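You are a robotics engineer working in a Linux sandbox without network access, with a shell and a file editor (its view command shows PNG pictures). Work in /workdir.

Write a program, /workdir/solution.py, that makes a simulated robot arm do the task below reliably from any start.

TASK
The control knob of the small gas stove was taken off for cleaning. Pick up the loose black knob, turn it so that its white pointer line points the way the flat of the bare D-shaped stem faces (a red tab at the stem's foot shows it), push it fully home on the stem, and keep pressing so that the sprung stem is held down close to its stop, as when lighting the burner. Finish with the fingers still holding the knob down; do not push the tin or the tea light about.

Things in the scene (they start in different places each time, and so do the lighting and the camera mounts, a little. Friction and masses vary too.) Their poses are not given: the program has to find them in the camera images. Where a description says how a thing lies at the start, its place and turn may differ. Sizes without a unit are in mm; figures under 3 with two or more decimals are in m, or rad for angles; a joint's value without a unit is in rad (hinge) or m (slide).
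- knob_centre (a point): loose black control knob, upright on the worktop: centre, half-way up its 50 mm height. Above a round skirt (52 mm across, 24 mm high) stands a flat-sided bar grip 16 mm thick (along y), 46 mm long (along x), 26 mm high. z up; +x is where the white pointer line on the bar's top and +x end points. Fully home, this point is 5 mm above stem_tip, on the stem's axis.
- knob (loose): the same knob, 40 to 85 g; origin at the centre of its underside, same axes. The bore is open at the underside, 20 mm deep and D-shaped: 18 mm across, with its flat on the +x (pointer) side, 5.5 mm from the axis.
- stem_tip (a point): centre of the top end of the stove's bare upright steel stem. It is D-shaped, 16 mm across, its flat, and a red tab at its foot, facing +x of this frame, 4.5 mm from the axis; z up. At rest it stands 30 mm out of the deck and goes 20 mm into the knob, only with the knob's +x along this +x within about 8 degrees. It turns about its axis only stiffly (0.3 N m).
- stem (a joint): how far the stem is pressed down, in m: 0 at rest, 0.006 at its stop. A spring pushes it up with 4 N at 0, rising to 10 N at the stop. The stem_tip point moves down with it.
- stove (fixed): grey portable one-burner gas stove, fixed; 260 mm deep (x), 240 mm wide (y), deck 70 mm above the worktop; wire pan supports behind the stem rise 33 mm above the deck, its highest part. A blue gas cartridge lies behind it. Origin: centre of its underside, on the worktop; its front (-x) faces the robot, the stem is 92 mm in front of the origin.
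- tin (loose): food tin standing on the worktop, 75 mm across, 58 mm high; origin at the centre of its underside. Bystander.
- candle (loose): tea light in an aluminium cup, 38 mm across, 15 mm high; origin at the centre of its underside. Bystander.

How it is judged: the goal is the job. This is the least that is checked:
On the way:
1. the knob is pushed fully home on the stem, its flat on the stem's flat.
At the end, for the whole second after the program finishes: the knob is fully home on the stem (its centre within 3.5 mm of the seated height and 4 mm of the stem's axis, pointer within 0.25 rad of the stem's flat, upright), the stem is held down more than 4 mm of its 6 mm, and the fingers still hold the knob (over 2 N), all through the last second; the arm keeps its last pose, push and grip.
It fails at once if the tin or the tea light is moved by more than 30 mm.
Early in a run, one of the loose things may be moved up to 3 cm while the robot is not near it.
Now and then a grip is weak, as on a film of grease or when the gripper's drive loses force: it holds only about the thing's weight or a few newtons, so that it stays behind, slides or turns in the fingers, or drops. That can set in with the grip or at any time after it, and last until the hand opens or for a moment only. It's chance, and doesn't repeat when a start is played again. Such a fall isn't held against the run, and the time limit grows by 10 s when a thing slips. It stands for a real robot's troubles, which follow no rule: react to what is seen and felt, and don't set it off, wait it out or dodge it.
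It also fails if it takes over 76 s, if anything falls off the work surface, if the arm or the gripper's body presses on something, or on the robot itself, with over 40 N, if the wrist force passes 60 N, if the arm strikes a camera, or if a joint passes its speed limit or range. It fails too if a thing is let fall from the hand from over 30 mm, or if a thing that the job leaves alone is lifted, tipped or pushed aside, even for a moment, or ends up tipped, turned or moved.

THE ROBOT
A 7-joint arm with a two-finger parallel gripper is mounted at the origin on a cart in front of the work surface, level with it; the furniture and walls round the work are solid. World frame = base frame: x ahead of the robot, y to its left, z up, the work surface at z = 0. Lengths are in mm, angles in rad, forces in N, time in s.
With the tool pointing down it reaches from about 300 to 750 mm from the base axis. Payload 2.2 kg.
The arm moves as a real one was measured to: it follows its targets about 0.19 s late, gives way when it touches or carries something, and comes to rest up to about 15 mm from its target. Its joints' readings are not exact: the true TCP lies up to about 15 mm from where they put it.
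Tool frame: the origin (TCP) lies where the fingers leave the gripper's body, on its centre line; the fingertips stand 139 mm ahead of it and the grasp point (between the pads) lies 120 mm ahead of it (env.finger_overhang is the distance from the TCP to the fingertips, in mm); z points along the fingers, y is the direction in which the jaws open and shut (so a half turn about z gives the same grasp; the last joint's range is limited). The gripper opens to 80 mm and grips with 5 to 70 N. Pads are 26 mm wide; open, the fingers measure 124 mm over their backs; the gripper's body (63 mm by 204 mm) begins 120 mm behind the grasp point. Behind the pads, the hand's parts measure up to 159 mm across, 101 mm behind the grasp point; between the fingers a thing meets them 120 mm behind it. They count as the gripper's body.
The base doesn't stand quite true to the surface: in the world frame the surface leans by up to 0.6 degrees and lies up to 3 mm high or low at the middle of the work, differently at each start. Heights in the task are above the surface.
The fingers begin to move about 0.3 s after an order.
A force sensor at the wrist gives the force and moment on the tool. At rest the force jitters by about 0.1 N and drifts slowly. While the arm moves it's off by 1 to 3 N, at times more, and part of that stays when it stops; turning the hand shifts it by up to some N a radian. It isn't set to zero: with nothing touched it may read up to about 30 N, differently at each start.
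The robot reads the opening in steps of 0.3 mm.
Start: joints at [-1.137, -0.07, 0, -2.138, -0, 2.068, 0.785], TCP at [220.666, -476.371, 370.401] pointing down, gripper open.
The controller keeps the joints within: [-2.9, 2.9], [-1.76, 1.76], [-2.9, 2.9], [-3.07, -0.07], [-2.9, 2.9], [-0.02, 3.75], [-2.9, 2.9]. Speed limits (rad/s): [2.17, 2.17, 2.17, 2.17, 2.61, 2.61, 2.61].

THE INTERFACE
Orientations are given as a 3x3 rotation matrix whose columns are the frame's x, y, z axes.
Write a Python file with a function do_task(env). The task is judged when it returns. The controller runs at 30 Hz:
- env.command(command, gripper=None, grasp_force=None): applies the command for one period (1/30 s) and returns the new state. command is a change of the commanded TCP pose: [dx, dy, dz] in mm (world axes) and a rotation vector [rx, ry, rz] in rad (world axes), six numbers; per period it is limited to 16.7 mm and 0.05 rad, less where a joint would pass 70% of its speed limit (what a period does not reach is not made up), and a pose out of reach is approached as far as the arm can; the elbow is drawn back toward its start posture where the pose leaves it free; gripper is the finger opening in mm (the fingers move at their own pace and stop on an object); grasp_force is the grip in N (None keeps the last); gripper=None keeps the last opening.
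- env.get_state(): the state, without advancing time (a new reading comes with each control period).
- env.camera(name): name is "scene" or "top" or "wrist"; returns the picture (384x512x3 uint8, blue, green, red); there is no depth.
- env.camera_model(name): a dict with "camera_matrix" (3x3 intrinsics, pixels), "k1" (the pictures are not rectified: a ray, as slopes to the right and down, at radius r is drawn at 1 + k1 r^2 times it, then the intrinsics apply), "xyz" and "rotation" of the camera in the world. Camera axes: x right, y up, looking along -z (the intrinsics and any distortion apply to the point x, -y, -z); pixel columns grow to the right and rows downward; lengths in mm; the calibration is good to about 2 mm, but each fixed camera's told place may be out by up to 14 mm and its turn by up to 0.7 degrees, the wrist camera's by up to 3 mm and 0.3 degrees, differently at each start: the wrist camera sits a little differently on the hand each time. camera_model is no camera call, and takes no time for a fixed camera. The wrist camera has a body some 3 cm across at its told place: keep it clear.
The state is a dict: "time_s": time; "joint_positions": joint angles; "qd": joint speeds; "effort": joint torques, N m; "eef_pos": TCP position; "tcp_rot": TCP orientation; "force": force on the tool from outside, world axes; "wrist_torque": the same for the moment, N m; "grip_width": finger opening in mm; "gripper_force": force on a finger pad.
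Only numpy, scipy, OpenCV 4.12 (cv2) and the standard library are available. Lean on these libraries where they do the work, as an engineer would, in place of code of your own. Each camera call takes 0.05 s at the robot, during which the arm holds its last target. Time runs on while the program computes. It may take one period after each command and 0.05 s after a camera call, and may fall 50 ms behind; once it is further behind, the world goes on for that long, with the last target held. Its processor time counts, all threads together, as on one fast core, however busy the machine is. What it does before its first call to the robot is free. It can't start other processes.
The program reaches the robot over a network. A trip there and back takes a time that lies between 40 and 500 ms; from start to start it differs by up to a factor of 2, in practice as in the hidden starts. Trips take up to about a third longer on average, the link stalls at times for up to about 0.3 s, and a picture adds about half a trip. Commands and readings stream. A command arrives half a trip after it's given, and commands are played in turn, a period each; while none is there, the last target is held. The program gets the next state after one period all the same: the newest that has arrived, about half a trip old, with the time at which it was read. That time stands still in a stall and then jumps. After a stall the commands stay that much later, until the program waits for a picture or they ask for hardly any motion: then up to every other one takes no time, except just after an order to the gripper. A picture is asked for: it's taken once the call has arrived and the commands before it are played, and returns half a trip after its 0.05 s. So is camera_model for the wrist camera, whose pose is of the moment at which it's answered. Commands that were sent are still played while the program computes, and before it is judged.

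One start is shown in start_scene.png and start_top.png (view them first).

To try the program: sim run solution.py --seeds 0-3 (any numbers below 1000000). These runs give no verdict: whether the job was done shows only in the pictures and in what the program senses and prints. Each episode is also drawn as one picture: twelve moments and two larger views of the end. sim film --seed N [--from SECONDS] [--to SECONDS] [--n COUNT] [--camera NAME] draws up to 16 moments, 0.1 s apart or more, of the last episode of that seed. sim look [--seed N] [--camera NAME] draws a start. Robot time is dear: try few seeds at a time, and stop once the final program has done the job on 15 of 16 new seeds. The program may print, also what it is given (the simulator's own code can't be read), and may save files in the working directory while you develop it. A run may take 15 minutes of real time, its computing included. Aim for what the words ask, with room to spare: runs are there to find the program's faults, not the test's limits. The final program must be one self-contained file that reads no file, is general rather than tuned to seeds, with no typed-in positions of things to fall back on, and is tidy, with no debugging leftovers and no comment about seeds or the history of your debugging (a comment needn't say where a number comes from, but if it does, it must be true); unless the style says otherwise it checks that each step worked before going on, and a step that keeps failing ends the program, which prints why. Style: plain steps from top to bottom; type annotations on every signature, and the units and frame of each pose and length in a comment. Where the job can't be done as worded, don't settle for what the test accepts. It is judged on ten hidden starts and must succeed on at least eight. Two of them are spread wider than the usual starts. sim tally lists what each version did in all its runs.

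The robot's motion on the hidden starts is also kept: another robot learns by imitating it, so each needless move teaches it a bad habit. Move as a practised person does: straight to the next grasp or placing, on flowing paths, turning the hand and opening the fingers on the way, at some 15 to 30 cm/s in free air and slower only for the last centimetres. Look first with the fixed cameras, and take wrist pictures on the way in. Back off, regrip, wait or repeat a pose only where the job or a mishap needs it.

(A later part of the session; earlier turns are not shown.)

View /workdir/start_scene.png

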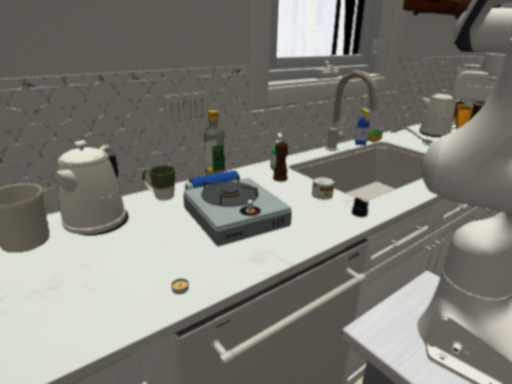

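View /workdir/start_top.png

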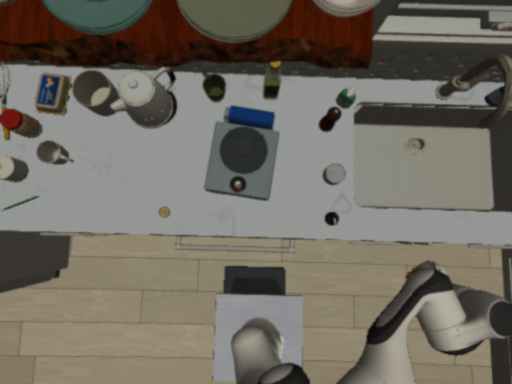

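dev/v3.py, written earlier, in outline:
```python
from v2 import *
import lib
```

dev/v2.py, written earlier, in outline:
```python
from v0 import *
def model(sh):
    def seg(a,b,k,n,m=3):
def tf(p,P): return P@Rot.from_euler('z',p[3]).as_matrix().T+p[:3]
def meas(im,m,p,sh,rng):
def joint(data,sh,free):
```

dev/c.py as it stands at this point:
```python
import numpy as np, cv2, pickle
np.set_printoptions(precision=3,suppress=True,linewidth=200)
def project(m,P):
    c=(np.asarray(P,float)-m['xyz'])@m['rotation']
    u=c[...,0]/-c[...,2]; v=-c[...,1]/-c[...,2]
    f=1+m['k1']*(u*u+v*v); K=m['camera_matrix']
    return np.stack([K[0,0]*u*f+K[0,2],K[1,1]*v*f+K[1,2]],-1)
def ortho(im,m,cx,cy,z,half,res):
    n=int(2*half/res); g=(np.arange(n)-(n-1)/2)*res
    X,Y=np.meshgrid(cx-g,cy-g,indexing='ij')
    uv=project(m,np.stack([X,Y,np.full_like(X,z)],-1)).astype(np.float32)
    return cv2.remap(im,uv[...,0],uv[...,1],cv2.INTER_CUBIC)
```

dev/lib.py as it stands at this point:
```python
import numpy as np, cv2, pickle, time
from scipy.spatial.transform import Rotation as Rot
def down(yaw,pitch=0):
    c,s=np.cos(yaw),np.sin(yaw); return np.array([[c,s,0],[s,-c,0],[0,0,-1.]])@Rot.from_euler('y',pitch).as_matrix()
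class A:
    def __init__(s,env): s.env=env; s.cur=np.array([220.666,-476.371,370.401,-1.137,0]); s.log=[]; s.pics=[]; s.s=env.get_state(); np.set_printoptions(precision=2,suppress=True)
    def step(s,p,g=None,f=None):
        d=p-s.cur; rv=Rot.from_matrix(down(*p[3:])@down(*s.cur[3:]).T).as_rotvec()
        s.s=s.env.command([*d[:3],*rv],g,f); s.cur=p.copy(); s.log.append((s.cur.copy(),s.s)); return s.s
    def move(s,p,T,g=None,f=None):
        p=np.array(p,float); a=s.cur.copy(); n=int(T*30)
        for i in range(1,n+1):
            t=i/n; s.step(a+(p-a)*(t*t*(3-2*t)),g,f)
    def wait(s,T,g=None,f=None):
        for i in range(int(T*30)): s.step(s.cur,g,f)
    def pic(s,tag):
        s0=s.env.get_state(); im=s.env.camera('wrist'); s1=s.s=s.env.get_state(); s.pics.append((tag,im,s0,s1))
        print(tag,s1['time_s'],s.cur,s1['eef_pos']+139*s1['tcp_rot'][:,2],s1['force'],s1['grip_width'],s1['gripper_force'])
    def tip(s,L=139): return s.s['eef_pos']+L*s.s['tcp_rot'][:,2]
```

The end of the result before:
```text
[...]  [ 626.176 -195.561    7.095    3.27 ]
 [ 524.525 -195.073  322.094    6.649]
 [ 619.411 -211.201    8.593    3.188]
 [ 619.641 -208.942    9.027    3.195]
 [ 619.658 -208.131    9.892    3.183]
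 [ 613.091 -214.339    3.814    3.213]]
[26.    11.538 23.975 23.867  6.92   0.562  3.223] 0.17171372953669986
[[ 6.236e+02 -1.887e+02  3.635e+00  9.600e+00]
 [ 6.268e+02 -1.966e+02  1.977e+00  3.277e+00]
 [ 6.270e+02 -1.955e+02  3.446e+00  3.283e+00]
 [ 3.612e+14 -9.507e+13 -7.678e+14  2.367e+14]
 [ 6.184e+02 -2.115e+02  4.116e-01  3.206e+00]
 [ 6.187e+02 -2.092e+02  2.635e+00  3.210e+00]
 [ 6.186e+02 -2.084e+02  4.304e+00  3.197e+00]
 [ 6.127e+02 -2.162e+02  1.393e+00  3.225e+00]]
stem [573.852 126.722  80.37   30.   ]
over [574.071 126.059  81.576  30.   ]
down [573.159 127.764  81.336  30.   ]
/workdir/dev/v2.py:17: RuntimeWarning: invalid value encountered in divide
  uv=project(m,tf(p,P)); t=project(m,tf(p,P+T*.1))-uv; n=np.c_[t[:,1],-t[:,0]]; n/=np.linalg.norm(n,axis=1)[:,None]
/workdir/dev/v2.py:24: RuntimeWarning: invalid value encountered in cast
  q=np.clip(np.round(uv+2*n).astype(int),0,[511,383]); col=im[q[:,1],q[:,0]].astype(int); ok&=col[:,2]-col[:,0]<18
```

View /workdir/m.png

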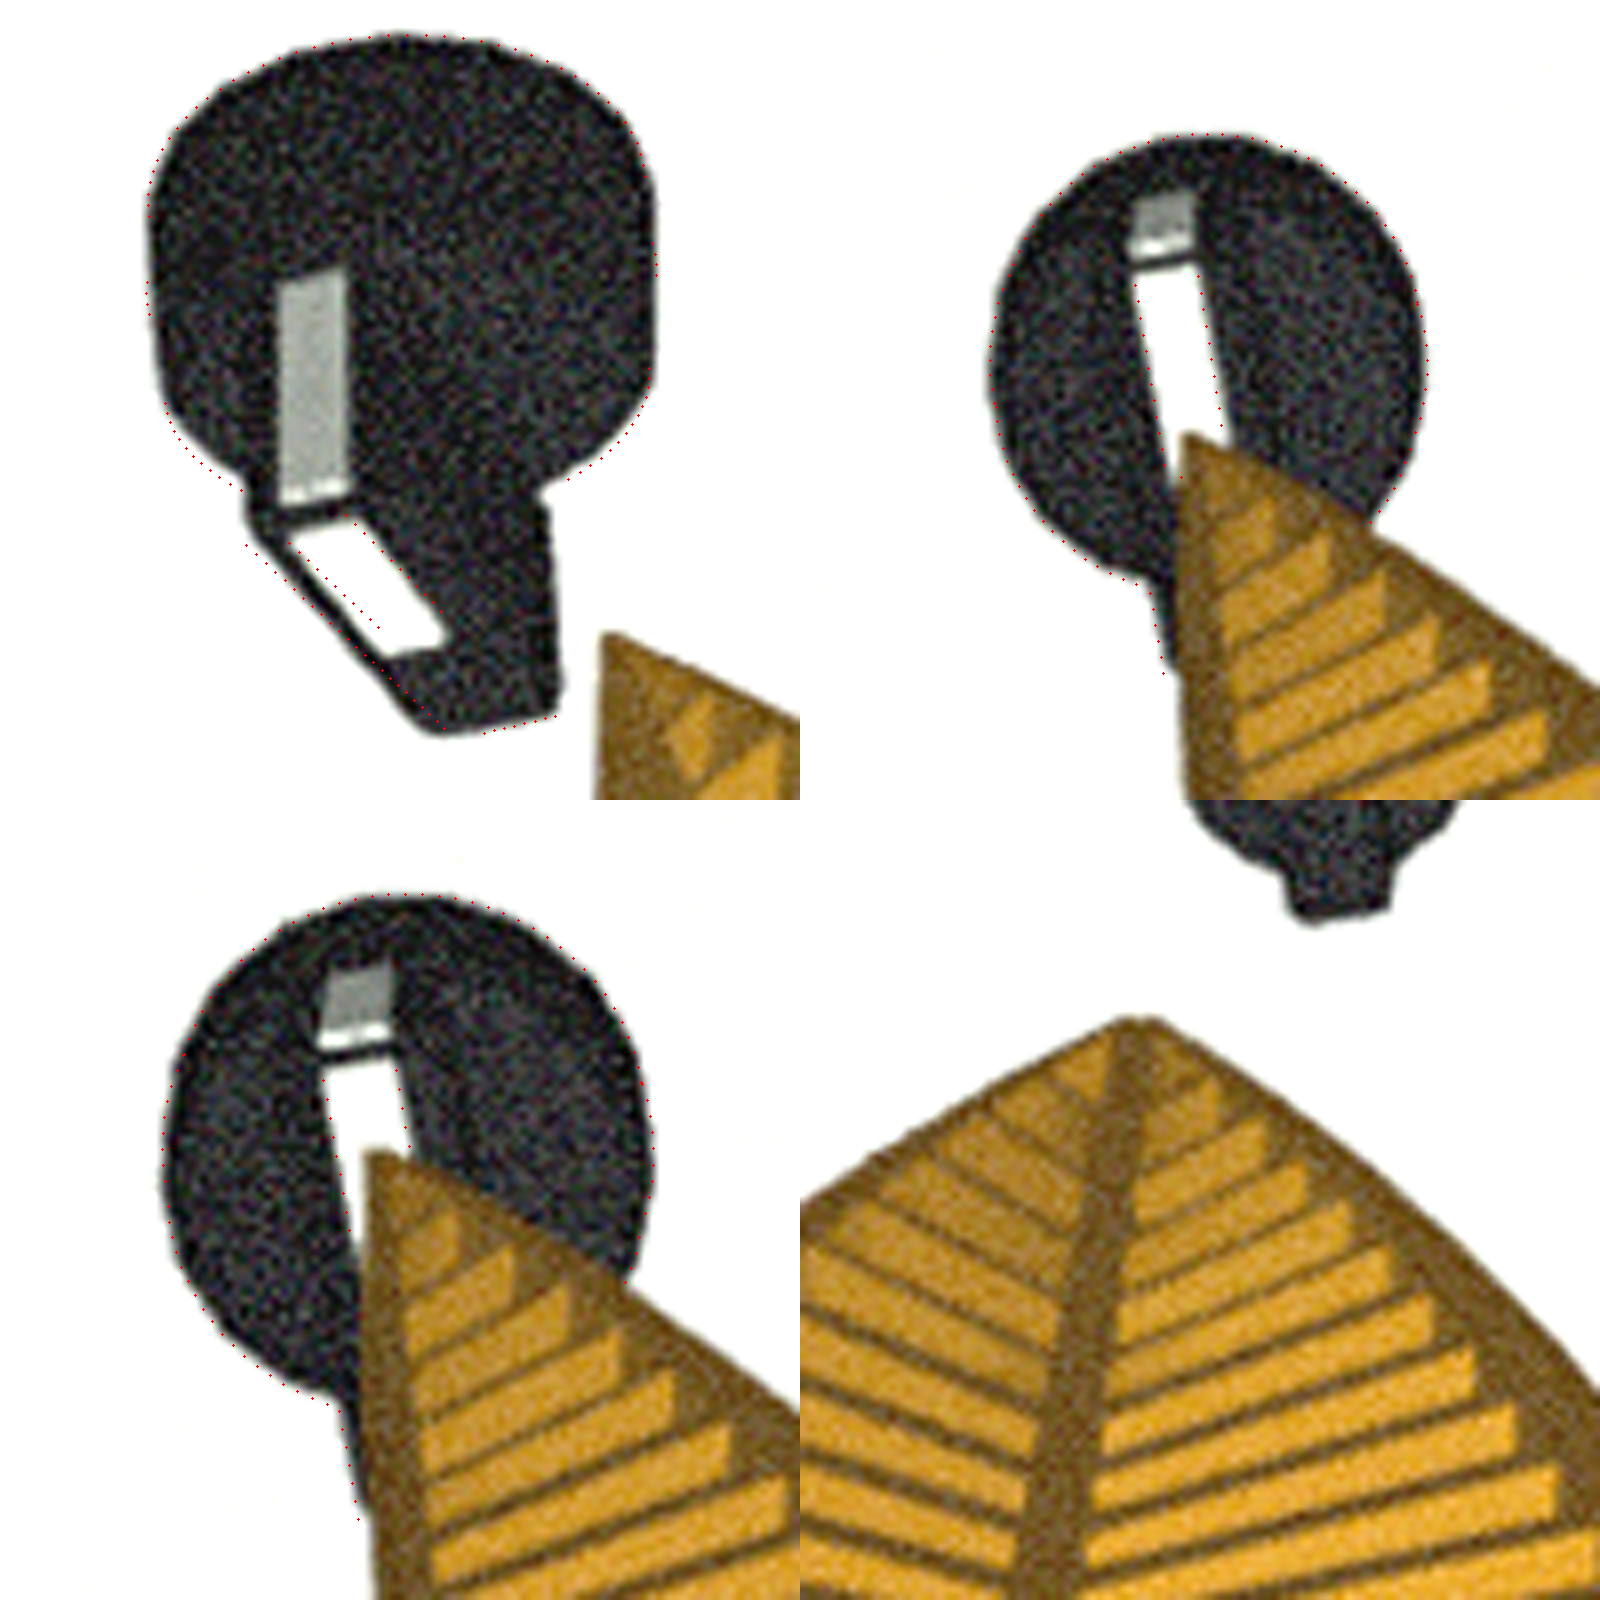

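```bash
cd /workdir/dev; cat > v4.py <<'E'
from v3 import *
import v2
def tf6(p,P): return P@Rot.from_euler('zyx',[p[3],p[4],p[5]]).as_matrix().T+p[:3]
im=pics2[0][1]; m=cam(pics2[0][3])
# hand-picked corners of the lines in the 8x crop
uv0=project(m,np.array([623.6,-188.7,28.6])).round(); o=uv0-50
pts=np.array([[278,283],[345,268],[280,506],[349,494],[286,537],[357,518],[384,658],[449,640]]); pts=(pts+.5)/8-.5+o
from skimage import measure
E
cat > v4.py <<'E'
from v3 import *
im=pics2[0][1]; m=cam(pics2[0][3]); g=im.astype(np.float32).mean(2)
S=4
def contour(im,c,h=60):
    roi=cv2.getRectSubPix(im,(2*h+1,2*h+1),tuple(map(float,c))).astype(np.float32); G=cv2.resize(roi.mean(2),None,fx=S,fy=S,interpolation=cv2.INTER_LINEAR)
    o=cv2.resize(cv2.dilate(((roi[...,2]-roi[...,0])>22).astype(np.uint8),np.ones((5,5))),None,fx=S,fy=S,interpolation=0)
    bg=np.median(G[:40,:]); th=(bg+17)/2
    cs,_=cv2.findContours((G<th).astype(np.uint8),cv2.RETR_EXTERNAL,cv2.CHAIN_APPROX_NONE)
    c0=[k for k in cs if cv2.pointPolygonTest(k,(h*S,h*S),False)>0][0][:,0]
    c0=c0[o[c0[:,1],c0[:,0]]==0][::3]
    return (c0+.5)/S-.5-h+c
a=np.linspace(0,2*np.pi,56,endpoint=False); C=np.c_[np.cos(a),np.sin(a),0*a]
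def sd(h,q):
    h=h[cv2.convexHull(h.astype(np.float32),returnPoints=False)[:,0]]; d=np.roll(h,-1,0)-h; n=np.c_[d[:,1],-d[:,0]]/np.linalg.norm(d,axis=1)[:,None]
    return ((q[:,None]-h)*n).sum(2).max(1)
def res(p,sh,m,q):
    R0,zb,R1,z1,L,W=sh
    f=lambda P:project(m,tf(p,P))
    return np.minimum(sd(f(np.vstack([C*R0,C*R0+[0,0,zb],C*R1+[0,0,z1]])),q),sd(f(np.array([[x*l,y*w,z] for x in(-1,1) for y in(-1,1) for l,w,z in ((L,W,24),(L,W,49.5))])),q))+.11
D=[]
for i,p in [(0,[623,-190,8,3.25]),(1,[625.8,-196.6,7.4,3.26]),(2,[626.2,-195.6,7,3.27]),(6,[626,-199,8,3.27])]:
    m=cam(pics2[i][3]); c=project(m,np.array(p[:3])+[0,0,15]).round(); q=contour(pics2[i][1],c); q=q[np.linalg.norm(q-c,axis=1)<55]; D.append((m,q,p))
for free in ([2,4,5],[1,2,4,5],[1,2,3,4,5]):
    sh=np.array([26,1,23.5,24,22.5,7.5])
    def F(x):
        s=sh.copy(); s[free]=x[:len(free)]; return np.concatenate([res(p,s,d[0],d[1]) for d,p in zip(D,x[len(free):].reshape(-1,4))])
    r=least_squares(F,np.r_[sh[free],np.ravel([d[2] for d in D])],loss='cauchy',f_scale=.3,diff_step=1e-5); sh[free]=r.x[:len(free)]; print(sh,r.cost,np.median(abs(r.fun)));ps=r.x[len(free):].reshape(-1,4);print(ps)
# lines in side view
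m=D[0][0];p=ps[0]; uv0=project(m,np.array([623.6,-188.7,28.6])).round(); o=uv0-50
pts=np.array([[286,537],[357,518],[384,658],[449,640]]); pts=(pts+.5)/8-.5+o
print((unproj(m,pts,p[2]+50.3)-p[:3])@Rot.from_euler('z',p[3]).as_matrix())
E
python3 v4.py
cat > k.py <<'E'
from c import *
from scipy.spatial.transform import Rotation as Rot
DH=[(0,333,0),(0,0,-1),(0,316,1),(82.5,0,1),(-82.5,384,-1),(0,0,1),(88,0,1)]
def fk(q,L=107):
    T=np.eye(4);Z=[];O=[]
    for (a,d,al),t in zip(DH,q):
        al*=np.pi/2;ca,sa,c,s=np.cos(al),np.sin(al),np.cos(t),np.sin(t)
        T=T@np.array([[c,-s,0,a],[s*ca,c*ca,-sa,-d*sa],[s*sa,c*sa,ca,d*ca],[0,0,0,1]]);Z.append(T[:3,2]);O.append(T[:3,3])
    p=T[:3,3]+L*T[:3,2]; Z=np.array(Z);O=np.array(O)
    return p,T[:3,:3],np.vstack([np.cross(Z,p-O).T,Z.T])
if __name__=='__main__':
    log,pics,top=pickle.load(open('p1.pkl','rb'))
    s=log[0][1]; p,R,J=fk(s['joint_positions']); print((s['eef_pos']-p)@R,R.T@s['tcp_rot'])
    L=107+((s['eef_pos']-p)@R)[2]
    from lib import down
    for c,s in log[95::12]:
        p,R,J=fk(s['joint_positions'],L); e=np.r_[s['eef_pos']-c[:3],Rot.from_matrix(s['tcp_rot']@down(c[3]).T).as_rotvec()]
        if np.abs(s['qd']).max()<.03: print('%.1f'%s['time_s'],c,(np.linalg.pinv(J)@e*1000).round(1),'knob',(s['eef_pos']+165*s['tcp_rot'][:,2]-c[:3]+[0,0,165]).round(1),s['joint_positions'])
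E
python3 k.py
```

```text
[26.     1.    24.323 24.    22.385  7.425] 29.17402972623012 0.22425072435135873
[[ 621.195 -188.106    5.914    3.226]
 [ 626.732 -196.579    1.695    3.313]
 [ 626.943 -195.46     2.96     3.309]
 [ 630.362 -212.424   -1.118    3.326]]
[26.    12.706 23.516 24.    22.232  7.452] 20.57034881873263 0.18476618825748953
[[ 621.405 -188.117    5.772    3.227]
 [ 626.48  -196.74     3.478    3.337]
 [ 626.732 -195.616    4.242    3.334]
 [ 630.292 -212.525    0.101    3.339]]
[26.     8.224 24.55  20.913 21.978  7.364] 14.147313185550292 0.1447028012778856
[[ 621.023 -187.956    6.207    3.229]
 [ 626.315 -196.653    4.155    3.33 ]
 [ 626.508 -195.536    5.22     3.327]
 [ 630.119 -212.411    1.021    3.337]]
[[21.87   4.146 50.3  ]
 [22.255 -2.473 50.3  ]
 [-2.081  4.394 50.3  ]
 [-1.283 -2.286 50.3  ]]
[-0. -0. 66.] [[ 0.707  0.707 -0.   ]
 [-0.707  0.707 -0.   ]
 [-0.     0.     1.   ]]
4.8 [ 617.    -182.     319.062    0.1  ] [  1.8 -20.8  -1.6  -4.1  -4.9   4.   12.2] knob [ 2.4 -2.3 11.6] [-0.456  0.31   0.19  -1.755 -0.075  2.079  0.455]
6.9 [ 617.    -182.     252.188    0.1  ] [  6.9  -2.8  -5.3  23.6 -13.2 -38.4  14.2] knob [-1.5 -2.9  8.9] [-0.378  0.401  0.103 -1.795 -0.067  2.181  0.447]
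8.2 [ 617.  -182.   210.     0.1] [  7.3   2.5  -6.7  14.8 -12.3 -23.9  14.2] knob [-1.7 -2.6  2.6] [-0.35   0.466  0.07  -1.827 -0.059  2.28   0.442]
9.1 [ 617.   -182.    222.48    0.1 ] [  8.   21.9  -7.7   9.5 -14.3   0.7  15.7] knob [ -1.7  -2.5 -10.1] [-0.339  0.466  0.058 -1.827 -0.052  2.281  0.438]
10.3 [ 612.216 -149.656  335.2      0.1  ] [-25.1  48.2 -20.4  52.1 -12.7  17.9 -31.7] knob [ 10.7 -37.5  -5.1] [-0.328  0.318  0.048 -1.738 -0.035  2.077  0.427]
13.7 [571.  129.  345.    0.1] [ -1.2 -10.   -1.3  66.9 -10.2 -61.6 -14. ] knob [ 9.8 -3.1 31.9] [ 0.087  0.117  0.138 -1.894 -0.031  2.025  0.908]
14.9 [571.  129.  310.    0.1] [ -1.1   8.   -2.   18.6 -11.9 -24.3 -12.4] knob [ 0.3 -4.8  1.6] [ 0.13   0.175  0.093 -1.984 -0.031  2.144  0.908]
15.8 [548.5 129.  300.    0.1] [ -3.6  59.6  -5.9 116.4 -17.5 -70.7 -17.5] knob [22.9 -5.2 11.5] [ 0.141  0.175  0.081 -1.984 -0.031  2.144  0.908]
17.0 [526.  129.  290.    0.1] [ -1.   23.   -2.6  34.4 -18.7 -28.6 -10. ] knob [ 4.6 -5.   0.1] [ 0.173  0.093  0.064 -2.153 -0.025  2.228  0.92 ]
18.0 [548.5 129.  290.    0.1] [  3.3 -37.3   1.9 -45.1 -15.3  -9.   -2.1] knob [-17.7  -5.1   0. ] [ 0.181  0.093  0.056 -2.153 -0.024  2.229  0.92 ]
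19.2 [571.  129.  290.    0.1] [  0.9 -10.4  -3.4 -14.  -15.   16.3   6.5] knob [ 1.6 -4.4  1.3] [ 0.184  0.18   0.037 -2.039 -0.024  2.231  0.92 ]
20.2 [573.  131.  290.    0.1] [ -0.5 -16.9  -4.4 -22.6 -15.4  18.9   4.2] knob [-0.1 -6.4  1.5] [ 0.188  0.18   0.033 -2.038 -0.024  2.231  0.92 ]
20.6 [573.  131.  290.    0.1] [  1.  -12.3  -3.3 -16.2 -16.   18.9   4.6] knob [ 1.8 -4.5  1.7] [ 0.192  0.185  0.032 -2.032 -0.024  2.231  0.92 ]
21.0 [575.  133.  290.    0.1] [ -0.7 -18.6  -4.6 -25.1 -16.1  21.6   2.1] knob [-0.  -6.7  1.7] [ 0.194  0.185  0.029 -2.031 -0.024  2.231  0.92 ]
21.4 [575.  133.  290.    0.1] [  0.8 -13.1  -3.4 -17.8 -16.5  21.6   2.5] knob [ 2.2 -4.7  1.8] [ 0.198  0.191  0.028 -2.024 -0.024  2.231  0.92 ]
21.8 [577.  135.  290.    0.1] [ -0.9 -18.5  -4.6 -26.  -16.5  24.3  -0. ] knob [ 0.6 -6.9  1.6] [ 0.199  0.192  0.026 -2.023 -0.024  2.231  0.92 ]
22.6 [576.  134.  290.    0.1] [  1.4  -8.5  -3.2 -12.9 -17.5  23.1   1.9] knob [ 4.1 -3.9  1.4] [ 0.204  0.199  0.024 -2.014 -0.024  2.231  0.92 ]
23.0 [575.  133.  290.    0.1] [  1.8  -5.2  -3.3  -8.1 -18.2  21.7   3.6] knob [ 5.3 -3.7  1.4] [ 0.205  0.199  0.022 -2.014 -0.024  2.231  0.92 ]
23.4 [575.  133.  290.    0.1] [  1.2  -5.1  -3.9  -8.1 -18.3  21.7   3.7] knob [ 5.4 -4.4  1.4] [ 0.205  0.199  0.021 -2.014 -0.024  2.231  0.92 ]
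23.8 [573.  131.  290.    0.1] [  2.9   1.6  -3.    1.2 -18.8  19.    6.6] knob [ 7.5 -2.5  1.4] [ 0.205  0.199  0.02  -2.014 -0.024  2.231  0.92 ]
24.1 [573.  131.  290.    0.1] [  1.9   1.5  -4.    1.2 -19.1  19.    6.7] knob [ 7.7 -3.6  1.4] [ 0.205  0.199  0.018 -2.014 -0.024  2.231  0.92 ]
24.6 [571.  129.  290.    0.1] [  3.5   8.2  -3.1  10.6 -19.5  16.2   9.6] knob [ 9.8 -1.8  1.4] [ 0.205  0.199  0.018 -2.014 -0.024  2.231  0.92 ]
25.0 [571.  129.  290.    0.1] [  2.5   8.2  -4.2  10.6 -19.7  15.9   9.8] knob [ 9.9 -3.2  1.4] [ 0.205  0.199  0.016 -2.014 -0.024  2.231  0.92 ]
25.4 [571.505 129.    290.      0.134] [  5.4   6.9  -7.1   8.9 -19.4  16.   43.9] knob [ 9.4 -3.2  1.4] [ 0.205  0.199  0.016 -2.014 -0.024  2.231  0.92 ]
30.1 [616.   129.   290.     3.14] [ -0.9 -11.5  -1.2 -18.7   2.9  25.1   9.4] knob [ 1.8 -0.1  0.9] [ 0.076  0.306  0.141 -1.864 -0.05   2.185 -2.105]
30.6 [616.   129.   290.     3.14] [ -0.6 -11.3  -1.7 -18.6   1.2  25.1   9.9] knob [ 1.9 -0.5  0.9] [ 0.08   0.306  0.136 -1.864 -0.05   2.185 -2.105]
```

```bash
cd /workdir/dev; cat > k2.py <<'E'
from k import *
from lib import down
log,pics,top=pickle.load(open('p1.pkl','rb'))
Kq=np.diag([40,30,50,25,35,25,10.]);Kx=np.diag([400,400,400,15,15,15.])
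for i in range(95,len(log),5):
    c,s=log[i]; c=log[i-7][0]
    if not np.allclose(c,log[i-12][0]): continue
    p,R,J=fk(s['joint_positions'],173); e=-np.r_[s['eef_pos']-c[:3],Rot.from_matrix(s['tcp_rot']@down(c[3]).T).as_rotvec()]
    eq=np.linalg.pinv(J)@e; p,R,J=fk(s['joint_positions'],107); J[:3]/=1000
    print('%.1f'%s['time_s'],((Kq+J.T@Kx@J)@eq).round(2),(s['qd']*1000).round(0),s['effort'].round(1))
E
python3 k2.py
```

```text
3.8 [ 0.03  1.02 -0.2   0.33 -0.61 -0.99 -0.31] [ 72.   7. -91.  17.  -0.  -6. -28.] [  0.5 -37.8   1.7  22.7   0.4   1.4  -0.4]
3.9 [ 0.22  1.03  0.07  0.22 -0.37 -0.98 -0.29] [ 74.   1. -85.   8.   1.  -2. -15.] [  0.6 -37.9   1.7  22.8   0.6   1.4  -0.4]
4.7 [-0.06  0.87  0.17  0.19  0.3  -0.96 -0.28] [ 3. -0. -3.  1. -1. -0. -2.] [  0.4 -38.3   1.2  22.8   1.1   1.4  -0.3]
4.8 [-0.03  0.87  0.2   0.19  0.3  -0.96 -0.28] [-0. -1. -1.  1. -0. -0. -1.] [  0.5 -38.3   1.2  22.8   1.1   1.5  -0.3]
5.8 [-0.08  0.11  0.39 -0.76  0.35  0.66 -0.25] [ 44.  10. -47.   2.   1.  11.  -4.] [  0.4 -41.4   1.2  21.1   1.4   3.   -0.4]
6.0 [-0.16  0.07  0.41 -0.76  0.51  0.61 -0.25] [ 41.   0. -41.   0.  -0.   2.  -4.] [  0.4 -41.1   1.1  21.    1.6   3.   -0.3]
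6.2 [-0.23  0.02  0.41 -0.73  0.6   0.61 -0.24] [ 38.  -0. -42.  -1.  15.   2. -10.] [  0.4 -41.2   0.9  21.    1.6   2.9  -0.3]
6.9 [-0.26 -0.1   0.41 -0.67  0.64  0.61 -0.24] [-0. -0. -1. -0. -0.  0. -0.] [  0.4 -41.4   0.8  21.1   1.6   3.   -0.4]
8.0 [-0.22  0.46  0.48 -0.83  0.53  0.64 -0.22] [ 20.  -1. -22.   0.  15.  13.  -9.] [  0.4 -41.9   0.6  20.1   1.5   2.9  -0.3]
8.2 [-0.25  0.46  0.45 -0.85  0.52  0.61 -0.22] [ 20.   1. -22.  -1.  13.   1.  -8.] [  0.4 -41.9   0.5  20.1   1.5   3.   -0.4]
8.9 [-0.27  0.42  0.44 -0.83  0.53  0.61 -0.22] [-0. -1. -1.  0.  1.  0.  0.] [  0.4 -42.    0.4  20.1   1.5   2.9  -0.4]
9.1 [-0.25  0.4   0.45 -0.82  0.53  0.61 -0.22] [ 0.  1.  1. -1.  0. -0. -0.] [  0.4 -42.    0.4  20.1   1.5   2.9  -0.3]
12.4 [ 0.01 -1.04  0.05 -0.33  0.63 -0.92  0.39] [ 24.   1. -41.   1.   0.  -2.   0.] [  0.7 -34.6   0.   22.5   1.3   1.5   0.3]
12.6 [ 0.41 -1.08  0.47 -0.31  0.68 -0.91  0.34] [ 43.   0. -52.  -1.  -0.   1.   0.] [  1.1 -34.7   0.3  22.5   1.4   1.5   0.3]
13.3 [ 0.37 -1.16  0.45 -0.26  0.83 -0.9   0.32] [ 2.  0. -1. -2. -0. -0. -0.] [  0.8 -35.    0.1  22.6   1.4   1.5   0.3]
13.5 [ 0.38 -1.16  0.47 -0.26  0.83 -0.9   0.32] [-0.  1. -0. -1. -1.  1.  0.] [  0.9 -34.9   0.1  22.6   1.5   1.5   0.3]
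14.5 [ 0.48 -0.11  0.51 -0.77  0.61  0.71  0.37] [ 33.   3. -33.   0.  -1.   3.  -0.] [  0.9 -35.1   0.3  21.2   1.3   3.    0.3]
14.7 [ 0.44 -0.09  0.48 -0.8   0.65  0.67  0.36] [ 31.  -1. -32.  -0.   1.   1.  -1.] [  0.8 -35.1   0.2  21.2   1.3   3.    0.3]
14.8 [ 0.4  -0.1   0.46 -0.8   0.69  0.66  0.36] [ 30.  -1. -30.   2.  -0.   1.  -0.] [  0.9 -35.1   0.1  21.2   1.3   3.    0.3]
15.6 [ 0.37 -0.12  0.47 -0.78  0.8   0.66  0.34] [ 1. -0.  1.  1.  0. -1.  2.] [  0.9 -35.2   0.1  21.2   1.4   3.    0.3]
16.7 [ 0.22 -1.21  0.33 -1.42  1.03  0.7   0.39] [ 13. -33. -18. -29.   2.   6.  -1.] [  0.8 -32.7  -0.3  20.    1.5   3.    0.3]
16.9 [ 0.35 -1.01  0.46 -1.42  1.02  0.67  0.37] [ 15.  -1. -19.  -0.   2.   0.  -1.] [  0.9 -32.8  -0.2  19.9   1.5   3.    0.3]
17.6 [ 0.35 -1.02  0.45 -1.4   1.01  0.67  0.35] [ 1. -1. -0. -0. -1.  0. -0.] [  0.9 -32.8  -0.3  19.9   1.5   3.    0.3]
17.8 [ 0.35 -1.02  0.46 -1.4   1.01  0.67  0.35] [-1. -1.  0.  1.  0.  0.  0.] [  0.9 -32.8  -0.3  19.9   1.6   3.    0.3]
18.8 [ 0.37  1.2   0.58  0.59  0.68 -0.43 -0.05] [-1. 81. -5. 84.  0.  0. -1.] [  1.  -34.3  -0.   21.6   1.3   1.9  -0.1]
19.0 [ 0.42  0.78  0.64  0.3   0.69 -0.51 -0.06] [ 7. 14. -6. 17.  0. -1.  0.] [  0.9 -34.3  -0.1  21.8   1.4   1.9  -0.1]
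19.1 [ 0.39  0.81  0.61  0.21  0.7  -0.53 -0.06] [ 9. -0. -7.  3.  0.  0.  0.] [  0.9 -34.1  -0.1  21.8   1.4   1.8  -0.1]
19.9 [ 0.34  0.84  0.58  0.16  0.74 -0.55 -0.06] [ 1. -0.  1. -1.  0. -0.  0.] [  0.9 -34.1  -0.2  21.8   1.4   1.8  -0.1]
20.4 [ 0.39  1.13  0.61  0.23  0.76 -0.63 -0.01] [11. 14. -4. 19.  1.  1.  2.] [  0.8 -34.1  -0.3  21.7   1.4   1.7  -0.1]
20.6 [ 0.31  1.03  0.54  0.17  0.77 -0.64 -0.  ] [ 6.  7. -5.  4.  1. -0.  1.] [  0.8 -34.2  -0.2  21.8   1.4   1.7  -0.1]
20.8 [ 0.36  0.98  0.59  0.18  0.78 -0.64 -0.01] [ 4.  1. -5. -0.  0.  1.  0.] [  0.9 -34.2  -0.2  21.8   1.4   1.7  -0.1]
20.9 [ 0.37  0.97  0.61  0.18  0.79 -0.64 -0.01] [ 5. -0. -6. -0.  0.  0.  0.] [  0.9 -34.2  -0.2  21.8   1.5   1.7  -0. ]
21.4 [ 0.33  1.08  0.56  0.2   0.82 -0.73  0.05] [ 7. 13. -5. 11. -0.  1.  0.] [  0.8 -34.4  -0.2  21.8   1.5   1.6   0. ]
21.6 [ 0.35  0.98  0.59  0.19  0.83 -0.73  0.05] [ 2.  1. -4.  1. -0. -1.  1.] [  0.9 -34.4  -0.1  21.8   1.5   1.7  -0. ]
21.8 [ 0.37  0.97  0.61  0.18  0.83 -0.73  0.05] [ 3.  0. -4.  1.  1. -1. -0.] [  0.9 -34.4  -0.2  21.8   1.5   1.6   0. ]
22.1 [ 0.57  1.22  0.79  0.4   0.85 -0.77  0.09] [12. 22.  1. 32. -0.  0. -0.] [  0.9 -34.4  -0.2  21.8   1.5   1.6   0.1]
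22.4 [ 0.31  1.01  0.55  0.19  0.87 -0.83  0.11] [ 1.  6. -3.  4. -1.  1. -1.] [  0.9 -34.7  -0.2  21.8   1.5   1.6   0.1]
22.6 [ 0.37  0.97  0.6   0.19  0.87 -0.83  0.11] [ 2. -1. -5.  1.  0.  1. -0.] [  0.9 -34.6  -0.2  21.9   1.5   1.6   0.1]
22.8 [ 0.38  0.98  0.62  0.17  0.88 -0.83  0.1 ] [ 5.  1. -4. -0. -0. -1. -1.] [  0.9 -34.6  -0.2  21.9   1.5   1.6   0. ]
23.3 [ 0.36  0.76  0.64 -0.32  0.89 -0.87  0.04] [ 0. -0. -0.  0.  0.  1.  0.] [  0.9 -34.9  -0.2  21.3   1.5   1.6  -0. ]
23.4 [ 0.36  0.76  0.64 -0.32  0.89 -0.87  0.04] [ 0.  2.  0.  1. -1. -2. -0.] [  0.9 -34.8  -0.2  21.4   1.5   1.5  -0. ]
23.6 [ 0.34  0.77  0.62 -0.33  0.89 -0.87  0.04] [ 1. -0. -2. -0. -0. -1. -0.] [  0.9 -34.8  -0.2  21.3   1.5   1.5  -0. ]
24.1 [ 0.27  0.54  0.58 -0.81  0.9  -0.9  -0.02] [ 0.  0. -6. -0.  1.  0. -1.] [  0.9 -35.1  -0.2  20.9   1.5   1.5  -0.1]
24.1 [ 0.27  0.54  0.58 -0.81  0.9  -0.9  -0.02] [ 0.  0. -6. -0.  1.  0. -1.] [  0.9 -35.1  -0.2  20.9   1.5   1.5  -0.1]
24.4 [ 0.32  0.53  0.63 -0.81  0.9  -0.9  -0.03] [-0.  1. -0.  0. -2.  1. -0.] [  0.8 -35.1  -0.2  20.9   1.5   1.5  -0.1]
24.9 [ 0.17  0.3   0.52 -1.29  0.91 -0.92 -0.08] [ 1.  0. -8. -1.  1. -2. -0.] [  0.8 -35.3  -0.2  20.4   1.6   1.5  -0.2]
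25.1 [ 0.25  0.3   0.6  -1.29  0.91 -0.91 -0.09] [ 0. -1.  0. -1.  0. -2.  2.] [  0.8 -35.3  -0.2  20.4   1.6   1.5  -0.1]
25.3 [ 0.27  0.29  0.61 -1.29  0.91 -0.91 -0.09] [-1.  1. -1.  1. -1.  0.  0.] [  0.8 -35.3  -0.2  20.4   1.5   1.5  -0.1]
25.4 [ 0.27  0.3   0.62 -1.29  0.91 -0.92 -0.09] [-0. -1.  1.  0.  1.  0.  1.] [  0.8 -35.3  -0.2  20.4   1.5   1.5  -0.1]
28.9 [ 0.41  0.99  0.35  0.32 -0.94 -0.85 -0.84] [  -0.   10.    0.   14.    1.   -5. -175.] [ -0.1 -37.5   1.9  22.1  -0.2   1.4  -0.3]
29.1 [ 0.26  0.96  0.04  0.27 -0.78 -0.85 -0.43] [ -0.   2.  -0.   3.  -1.  -0. -48.] [  0.3 -37.5   1.3  22.1  -0.1   1.4  -0.3]
30.0 [ 0.39  0.85  0.37  0.27 -0.21 -0.83 -0.28] [ 3.  1. -5.  0. -1.  0. -0.] [  0.8 -37.8   1.   22.1   0.6   1.4  -0.4]
30.1 [ 0.4   0.85  0.38  0.27 -0.21 -0.83 -0.28] [ 0.  1. -1.  1. -1. -0. -0.] [  0.8 -37.8   1.   22.1   0.6   1.4  -0.3]
30.4 [ 0.44  0.85  0.42  0.26 -0.19 -0.83 -0.28] [ 19.  -1. -23.   0.   1.  -1.  -3.] [  0.9 -37.8   1.   22.1   0.7   1.4  -0.4]
30.5 [ 0.44  0.84  0.45  0.26 -0.14 -0.83 -0.28] [ 12.   1. -10.   0.   0.   0.  -0.] [  0.8 -37.8   1.   22.1   0.7   1.4  -0.4]
30.7 [ 0.42  0.82  0.47  0.27 -0.07 -0.82 -0.28] [ 33.   0. -35.   1.  -0.  -0.  -5.] [  0.9 -37.8   1.   22.1   0.8   1.4  -0.4]
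30.8 [ 0.41  0.8   0.52  0.27  0.04 -0.82 -0.28] [ 40.   0. -42.   1.  -0.  -0.  -3.] [  0.9 -37.9   0.9  22.1   1.    1.4  -0.4]
31.0 [ 0.38  0.78  0.55  0.28  0.16 -0.81 -0.28] [ 38.  -0. -42.   2.  -0.   0.  -3.] [  0.8 -37.9   0.8  22.1   1.1   1.5  -0.3]
31.2 [ 0.34  0.76  0.57  0.28  0.26 -0.81 -0.27] [ 36.   0. -38.   1.  -0.  -0.  -3.] [  0.8 -38.    0.8  22.1   1.2   1.4  -0.3]
31.3 [ 0.32  0.74  0.61  0.28  0.37 -0.8  -0.27] [ 33.   0. -35.   1.   1.  -1.  -4.] [  0.8 -38.    0.7  22.1   1.3   1.5  -0.4]
```

```bash
cd /workdir/dev; cat > k3.py <<'E'
from k import *
from lib import down
from scipy.optimize import least_squares
log,pics,top=pickle.load(open('p1.pkl','rb'))
q0=np.array([-1.137,-0.07,0,-2.138,0,2.068,0.785])
Kq=np.diag([40,30,50,25,35,25,10.]);Kx=np.diag([400,400,400,15,15,15.])
def ik(k,cs):
    q=q0.copy();Q=[]
    for c in cs:
        for it in range(2):
            p,R,J=fk(q,173); R=R@Rot.from_euler('z',-np.pi/4).as_matrix(); J[:3]/=1000
            e=np.r_[(c[:3]-p)/1000,Rot.from_matrix(down(c[3])@R.T).as_rotvec()]; Ji=np.linalg.pinv(J)
            q=q+Ji@e+(k*(np.eye(7)-Ji@J)@(q0-q) if it==0 else 0)
        Q.append(q)
    return np.array(Q)
if __name__=='__main__':
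  cs=[c for c,s in log]; q=np.array([s['joint_positions'] for c,s in log]); qd=np.array([s['qd'] for c,s in log])
  for k in (.008,.01,.012,.015,.02):
    Q=ik(k,cs); e=(Q[:-9]-q[9:]); print(k,e.std(0)*1000,e[::80,2]*1000)
E
python3 k3.py
```

```text
0.008 [208.456  64.688 221.005  32.693 116.364  40.18   81.208] [  0.066 138.278 285.428 352.005 490.8   567.862 580.001 579.618 593.658 808.478]
0.01 [208.156  64.153 220.489  32.662 115.548  39.953  81.01 ] [  0.066 138.105 283.56  350.146 491.799 569.02  579.559 577.696 592.444 805.203]
0.012 [207.938  63.738 220.107  32.638 114.915  39.78   80.858] [  0.066 137.928 281.998 348.848 493.045 570.105 578.91  576.047 591.677 802.614]
0.015 [207.697  63.263 219.683  32.611 114.191  39.585  80.69 ] [  0.066 137.654 280.122 347.605 495.    571.487 577.675 574.061 591.082 799.565]
0.02 [207.415  62.706 219.196  32.578 113.348  39.362  80.515] [  0.066 137.183 277.925 346.606 497.905 573.256 575.37  571.835 590.872 795.812]
```

```bash
cd /workdir/dev; sed -i 's/@(q0-q) if/@((q0-q)*[0,0,1,0,0,0,0]) if/; s/for k in (.008,.01,.012,.015,.02)/for k in (.015,.02,.025,.03,.04)/' k3.py; python3 k3.py
```

```text
0.015 [23.492 24.902 21.49  30.216 17.334 25.749 82.964] [ 0.066 39.463 67.888 55.237 65.313 46.983 27.156 12.017  9.479 65.807]
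0.02 [16.771 24.774 15.2   30.212 14.962 25.801 82.419] [ 0.066 12.966 25.729 16.556 20.371  6.485 -1.773 -7.009 -2.287 38.873]
0.025 [15.57  24.647 15.121 30.206 14.246 25.823 82.161] [  0.066 -10.8    -5.902  -7.661  -8.854 -17.304 -16.083 -14.854  -6.242  19.43 ]
0.03 [17.796 24.528 18.571 30.199 14.425 25.827 82.135] [  0.066 -32.137 -29.646 -22.837 -29.309 -32.241 -23.56  -18.268  -7.62    3.324]
0.04 [24.686 24.335 26.928 30.184 15.583 25.811 82.45 ] [  0.066 -68.576 -60.917 -38.341 -56.762 -48.922 -29.853 -20.537  -8.268 -23.169]
```

```bash
cd /workdir/dev; cat > plant.py <<'E'
"""My own rough stand-in for the arm (identified from logs), for tuning offline."""
from k import *
from lib import down
q0=np.array([-1.137,-0.07,0,-2.138,0,2.068,0.785])
Kq=np.diag([40,30,50,25,35,25,10.]);Kx=np.diag([400,400,400,15,15,15.]);Dq=np.diag([4,6,5,5,3,2,1.]);Dx=np.diag([37,37,37,2,2,2.])
RZ=Rot.from_euler('z',-np.pi/4).as_matrix()
MASS=[4.97,.65,3.23,3.59,1.23,1.67,1.8];COM=np.array([[0,0,-.05],[0,-.03,0],[.027,.039,-.066],[-.053,.104,.027],[-.012,.041,-.038],[.06,-.014,-.01],[0,0,.12]])
def mass(q):
    T=np.eye(4);Z=[];O=[];M=np.eye(7)*.1
    for i,((a,d,al),t) in enumerate(zip(DH,q)):
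        al*=np.pi/2;ca,sa,c,s=np.cos(al),np.sin(al),np.cos(t),np.sin(t)
        T=T@np.array([[c,-s,0,a/1e3],[s*ca,c*ca,-sa,-d*sa/1e3],[s*sa,c*sa,ca,d*ca/1e3],[0,0,0,1]]);Z.append(T[:3,2]);O.append(T[:3,3])
        Jv=np.cross(Z,T[:3,3]+T[:3,:3]@COM[i]-np.array(O)); M[:i+1,:i+1]+=MASS[i]*Jv@Jv.T+.02*np.array(Z)@np.array(Z).T
    return M
class Plant:
    def __init__(s,f=(.45,1.0,.45,.8,.85,.8,.3),bias=(0,0,0,-.6,0,-.12,0),delay=4,half=2):
        s.q=q0.copy();s.qd=np.zeros(7);s.qc=q0.copy();s.f=np.array(f);s.bias=np.array(bias,float);s.t=0
        s.p,R,_=fk(q0,173);s.R=R@RZ;s.cq=[q0.copy()]*delay;s.out=[s.read()]*(half+1);s.lam=np.zeros(7)
    def read(s):
        p,R,_=fk(s.q,173);return dict(time_s=s.t,joint_positions=s.q.copy(),qd=s.qd.copy(),eef_pos=p,tcp_rot=R@RZ,force=np.zeros(3),grip_width=16.,gripper_force=30.)
    def get_state(s): return s.out[0]
    def command(s,c,gripper=None,grasp_force=None,null=.022):
        s.p=s.p+c[:3];s.R=Rot.from_rotvec(c[3:]).as_matrix()@s.R
        for it in range(2):
            p,R,J=fk(s.qc,173);J[:3]/=1000;Ji=np.linalg.pinv(J)
            s.qc=s.qc+Ji@np.r_[(s.p-p)/1000,Rot.from_matrix(s.R@(R@RZ).T).as_rotvec()]-(null*(np.eye(7)-Ji@J)[:,2]*s.qc[2] if it==0 else 0)
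        s.cq.append(s.qc);qc=s.cq.pop(0)
        J=fk(s.q,107)[2];J[:3]/=1000;K=Kq+J.T@Kx@J;D=Dq+J.T@Dx@J;M=mass(s.q);dt=1/120;A=np.linalg.inv(M+dt*D)
        for i in range(4):
            v=A@(M@s.qd+dt*(K@(qc-s.q)-s.bias+s.lam))
            for it in range(4):
                for j in range(7):
                    n=min(max(s.lam[j]-v[j]/(A[j,j]*dt),-s.f[j]),s.f[j]);v=v+A[:,j]*dt*(n-s.lam[j]);s.lam[j]=n
            s.qd=v;s.q=s.q+dt*v
        s.t+=1/30;s.out.append(s.read());s.out.pop(0);return s.out[0]
    def camera(s,n):
        for i in range(10): s.command(np.zeros(6),null=0)
if __name__=='__main__':
    log,pics,top=pickle.load(open('p1.pkl','rb'));P=Plant(delay=3);prev=np.array([220.666,-476.371,370.401,-1.137]);tp=0;pt=[p[3]['time_s'] for p in pics]
    for i,(c,s) in enumerate(log):
        if pt and s['time_s']>pt[0]: pt.pop(0);P.camera(0);P.camera(0)
        d=c-prev;prev=c;o=P.command(np.r_[d[:3],0,0,d[3]])
        e=lambda s:(s['eef_pos']+165*s['tcp_rot'][:,2]-c[:3]+[0,0,165]).round(1)
        if i%12==0: print('%.1f'%s['time_s'],e(s),e(o),((s['joint_positions']-o['joint_positions'])*1000).round())
E
python3 plant.py
```

```text
0.3 [ 0.1 -0.6  1. ] [-0.1 -0.2 -0. ] [ 0. -1.  0.  1. -0.  0.  0.]
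0.7 [-21.8 -17.    3.2] [-19.6 -15.4   2.2] [-3. -1. -2.  1.  0.  0. -0.]
1.1 [-51.3 -43.8   7.9] [-34.3 -32.3   5.5] [-25.  -1. -14.   4.   0.   0.  12.]
1.5 [-71.  -57.7   8.3] [-46.  -37.5   6.2] [-41.  -1. -22.   4.  -0.  -2.  18.]
1.9 [-81.7 -60.3  12.9] [-54.3 -34.8  10.4] [-48.  -7. -24.  -1.  -0.  -9.  22.]
2.3 [-85.7 -52.8  12.2] [-53.3 -26.3   8.9] [-50. -42. -22. -41.   0.   1.  27.]
2.7 [-67.4 -38.2  11.2] [-40.7 -19.7   6.9] [-40. -53. -11. -54.  15.   2.  20.]
3.1 [-35.7 -20.3   6.8] [-17.6  -8.6   3.1] [-26. -43.  -5. -48.  12.   5.  16.]
3.5 [-3.   2.3  2.3] [2.6 4.6 0.6] [-10. -19.   2. -23.   3.   7.   8.]
3.9 [2.7 1.1 1.1] [3.  0.1 0.5] [ 0. -4.  0. -4.  3.  2.  0.]
4.8 [ 2.5 -2.3 15.1] [ 2.8 -1.8 14.5] [ 15.  -4. -17.  -3.   3.   2.  -2.]
5.2 [-1.  -2.2 50.6] [-1.3 -1.  38. ] [  8. -19.  -9.   4.   3. -14.  -3.]
5.6 [-1.1 -1.5 11.3] [-0.8 -0.5  1.3] [ 11. -17. -11.   2.   3. -13.  -3.]
6.0 [-1.4 -2.6  1.6] [-0.9 -1.6 -0.2] [ 14.  -5. -16.  -3.   3.   0.  -3.]
7.0 [-1.5 -3.  11.4] [-1.1 -2.6  9.7] [ 20.  -5. -22.  -3.   9.   1.  -6.]
7.4 [-0.9 -3.2 39.7] [-1.  -2.6 28.9] [ 15. -16. -17.   6.   9. -20.  -6.]
7.8 [-1.7 -2.6  9.8] [-1.4 -2.4  1.9] [ 16. -16. -17.  -3.  10.  -9.  -6.]
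8.2 [-1.7 -2.6  2.6] [-1.3 -2.2  0.8] [ 17.  -6. -19.  -3.  10.   1.  -6.]
9.1 [ -1.7  -2.5 -14.1] [ -1.4  -2.3 -15.9] [ 19.  -5. -21.  -3.  11.   1.  -7.]
9.5 [  2.6  -3.8 -72.8] [  5.9  -4.6 -53.4] [ 18.  27. -20. -10.   6.  26.  -4.]
9.9 [  6.3  -5.9 -40.6] [  4.7  -4.8 -15.9] [ 16.  32. -19. -18.   2.  49.  -1.]
10.3 [ 11.4 -42.4  -5.6] [ 11.6 -36.5  -4.8] [  9.   3. -18.   1.   2.   4.  -3.]
10.7 [ 25.8 -89.6 -15.9] [ 23.  -60.8 -11.5] [-15.  29. -28.  31.   2.   1. -45.]
11.1 [ 30.9 -98.9 -17. ] [ 23.2 -60.3  -9.9] [-26.  38. -36.  35.   2.   4. -68.]
11.5 [ 27.  -82.1 -13.9] [ 18.9 -43.   -7.1] [-32.  22. -35.  12.   2.  10. -74.]
11.9 [ 16.1 -28.4  -5.7] [10.7 -9.4 -3.5] [-14.   7. -20.   4.   2.   3. -41.]
12.3 [ 9.4 -0.4 -2.6] [ 8.3 -0.2 -2.6] [ 7.  3. -9.  4.  2. -1. -9.]
13.3 [ 9.8 -3.  -2.6] [ 8.6 -1.9 -2.6] [ 10.   3. -13.   4.   2.  -1.  -9.]
13.7 [ 9.8 -3.2 36.3] [ 6.5 -2.6 33.8] [ 4.  3. -7.  9.  2. -1. -9.]
14.1 [ 1.4 -4.7 36.3] [ 0.1 -2.8 19. ] [  2. -17.  -5.  23.   2. -36.  -9.]
14.5 [-0.1 -4.7  1.7] [-0.2 -3.   0.8] [ 3. -2. -7.  0.  2. -2. -9.]
15.4 [ 0.6 -5.2  1.7] [ 0.2 -3.6  0.8] [  7.  -2. -10.   0.   2.  -1.  -9.]
15.8 [25.7 -5.2 12.8] [23.5 -2.7  9.8] [ 3. -0. -7.  8.  0. -7. -9.]
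16.3 [27.8 -3.3  6.3] [15.9 -1.3  2.7] [  0.  26.  -7.  45.  -4. -19.  -8.]
16.7 [ 5.3 -4.1 -0.8] [ 3.3 -2.6  0.3] [ 2.  7. -5.  7. -3. -1. -4.]
17.6 [ 4.3 -4.9 -0. ] [ 3.2 -2.9  0.4] [ 4.  2. -7.  2. -3.  0. -4.]
18.1 [-20.3  -5.2   0.1] [-20.6  -3.8   0.7] [ 3.  2. -4.  2. -3. -1. -4.]
18.4 [-31.4  -6.9   3.7] [-13.1  -3.9   4.6] [  3. -40.   1. -53.  -3.   0.  -4.]
18.9 [-0.5 -4.9  1.7] [ 1.  -2.4  0.4] [ 1. -8. -3. -8. -3.  0. -4.]
19.9 [ 1.6 -4.6  1.4] [ 1.3 -2.4  0.8] [ 1. -2. -3. -1. -3.  0. -4.]
20.2 [ 0.  -6.2  1.6] [ 0.6 -3.   1.6] [-1. -3. -3. -4. -3.  0. -4.]
20.7 [ 1.9 -4.5  1.7] [ 1.2 -2.6  1.6] [-1. -0. -1.  0. -3.  0. -4.]
21.1 [ 0.  -6.7  1.7] [-0.  -4.1  1.7] [-2. -1. -1. -2. -3.  0. -4.]
21.5 [ 2.3 -4.6  1.7] [ 1.8 -2.6  1.4] [-2. -1. -0. -1. -3.  0. -4.]
21.9 [ 0.6 -6.8  1.6] [-0.  -4.8  1.4] [-2. -0. -0. -0. -3.  0. -4.]
22.1 [ 1.7 -5.9  1.8] [ 2.3 -2.6  1.4] [-4. -4.  0. -5. -3.  0. -4.]
22.7 [ 4.6 -3.4  1.4] [ 4.  -1.5  1.3] [-3. -0.  1. -0. -3.  0. -4.]
23.1 [ 5.3 -3.8  1.4] [ 4.8 -2.4  1.3] [-3. -0.  1. -0. -3.  0. -4.]
23.5 [ 5.6 -4.2  1.5] [ 5.  -2.2  1.3] [-4. -0.  1. -0. -3.  0. -4.]
23.9 [ 7.5 -2.7  1.4] [ 7.1 -1.5  1.3] [-4. -0.  2. -0. -3.  0. -4.]
24.1 [ 7.7 -3.6  1.4] [ 7.2 -1.9  1.3] [-4. -0.  2. -0. -3.  0. -4.]
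24.6 [ 9.8 -1.8  1.5] [ 9.2 -0.3  1.3] [-4. -0.  2. -0. -3.  0. -4.]
25.1 [ 9.9 -3.2  1.4] [ 9.5 -1.3  1.3] [-4. -0.  2. -0. -3.  0. -4.]
25.5 [ 9.2 -3.2  1.4] [ 8.8 -1.3  1.3] [-4. -0.  2. -0. -3. -0. -4.]
25.9 [ 5.3 -3.2  1.4] [ 4.9 -1.3  1.3] [-4. -0.  2. -0. -3. -0. 59.]
26.3 [-1.1 -3.1  1.4] [-1.4 -1.7  1.3] [ 11.  -0. -12.  -0.  -3.  -0. 135.]
26.7 [-5.8 -1.8  2.1] [-3.7 -0.5  1.7] [ 23.  -8. -22. -10.  -3.   3. 195.]
26.9 [-9.4 -0.6  2.1] [-4.4  2.   1.5] [ 40. -19. -39. -24.  -3.   9. 414.]
27.5 [-9.4  2.3  1.7] [-4.2  3.1  1.6] [ 40. -18. -40. -24.   7.   9. 413.]
27.9 [-8.7  2.8  2.1] [-2.9  3.1  1.5] [ 37. -20. -38. -25.  12.   9. 396.]
28.3 [-5.2  2.8  1.7] [-0.8  3.2  1.4] [ 25. -14. -26. -18.  10.   6. 274.]
28.4 [-3.5  2.8  1.6] [1.3 3.5 1.3] [ 20. -15. -21. -20.   8.   6. 284.]
29.1 [0.8 3.2 1.3] [1.7 2.6 1.2] [ 7. -2. -7. -1.  6. -1.  4.]
30.1 [ 1.8 -0.1  0.9] [2.2 1.2 0.9] [ 13.  -2. -16.  -1.   6.  -1.  -5.]
30.6 [ 1.9 -0.6  0.9] [2.6 0.  0.7] [ 3. -2. -5. -1.  6. -1. -4.]
31.0 [ 2.3 -1.8  0.7] [ 2.9 -1.1  0.6] [ 3. -2. -6. -1.  6. -1. -4.]
31.4 [ 2.6 -2.9  0.6] [ 3.2 -2.1  0.5] [ 5. -2. -7. -1.  6. -1. -4.]
```

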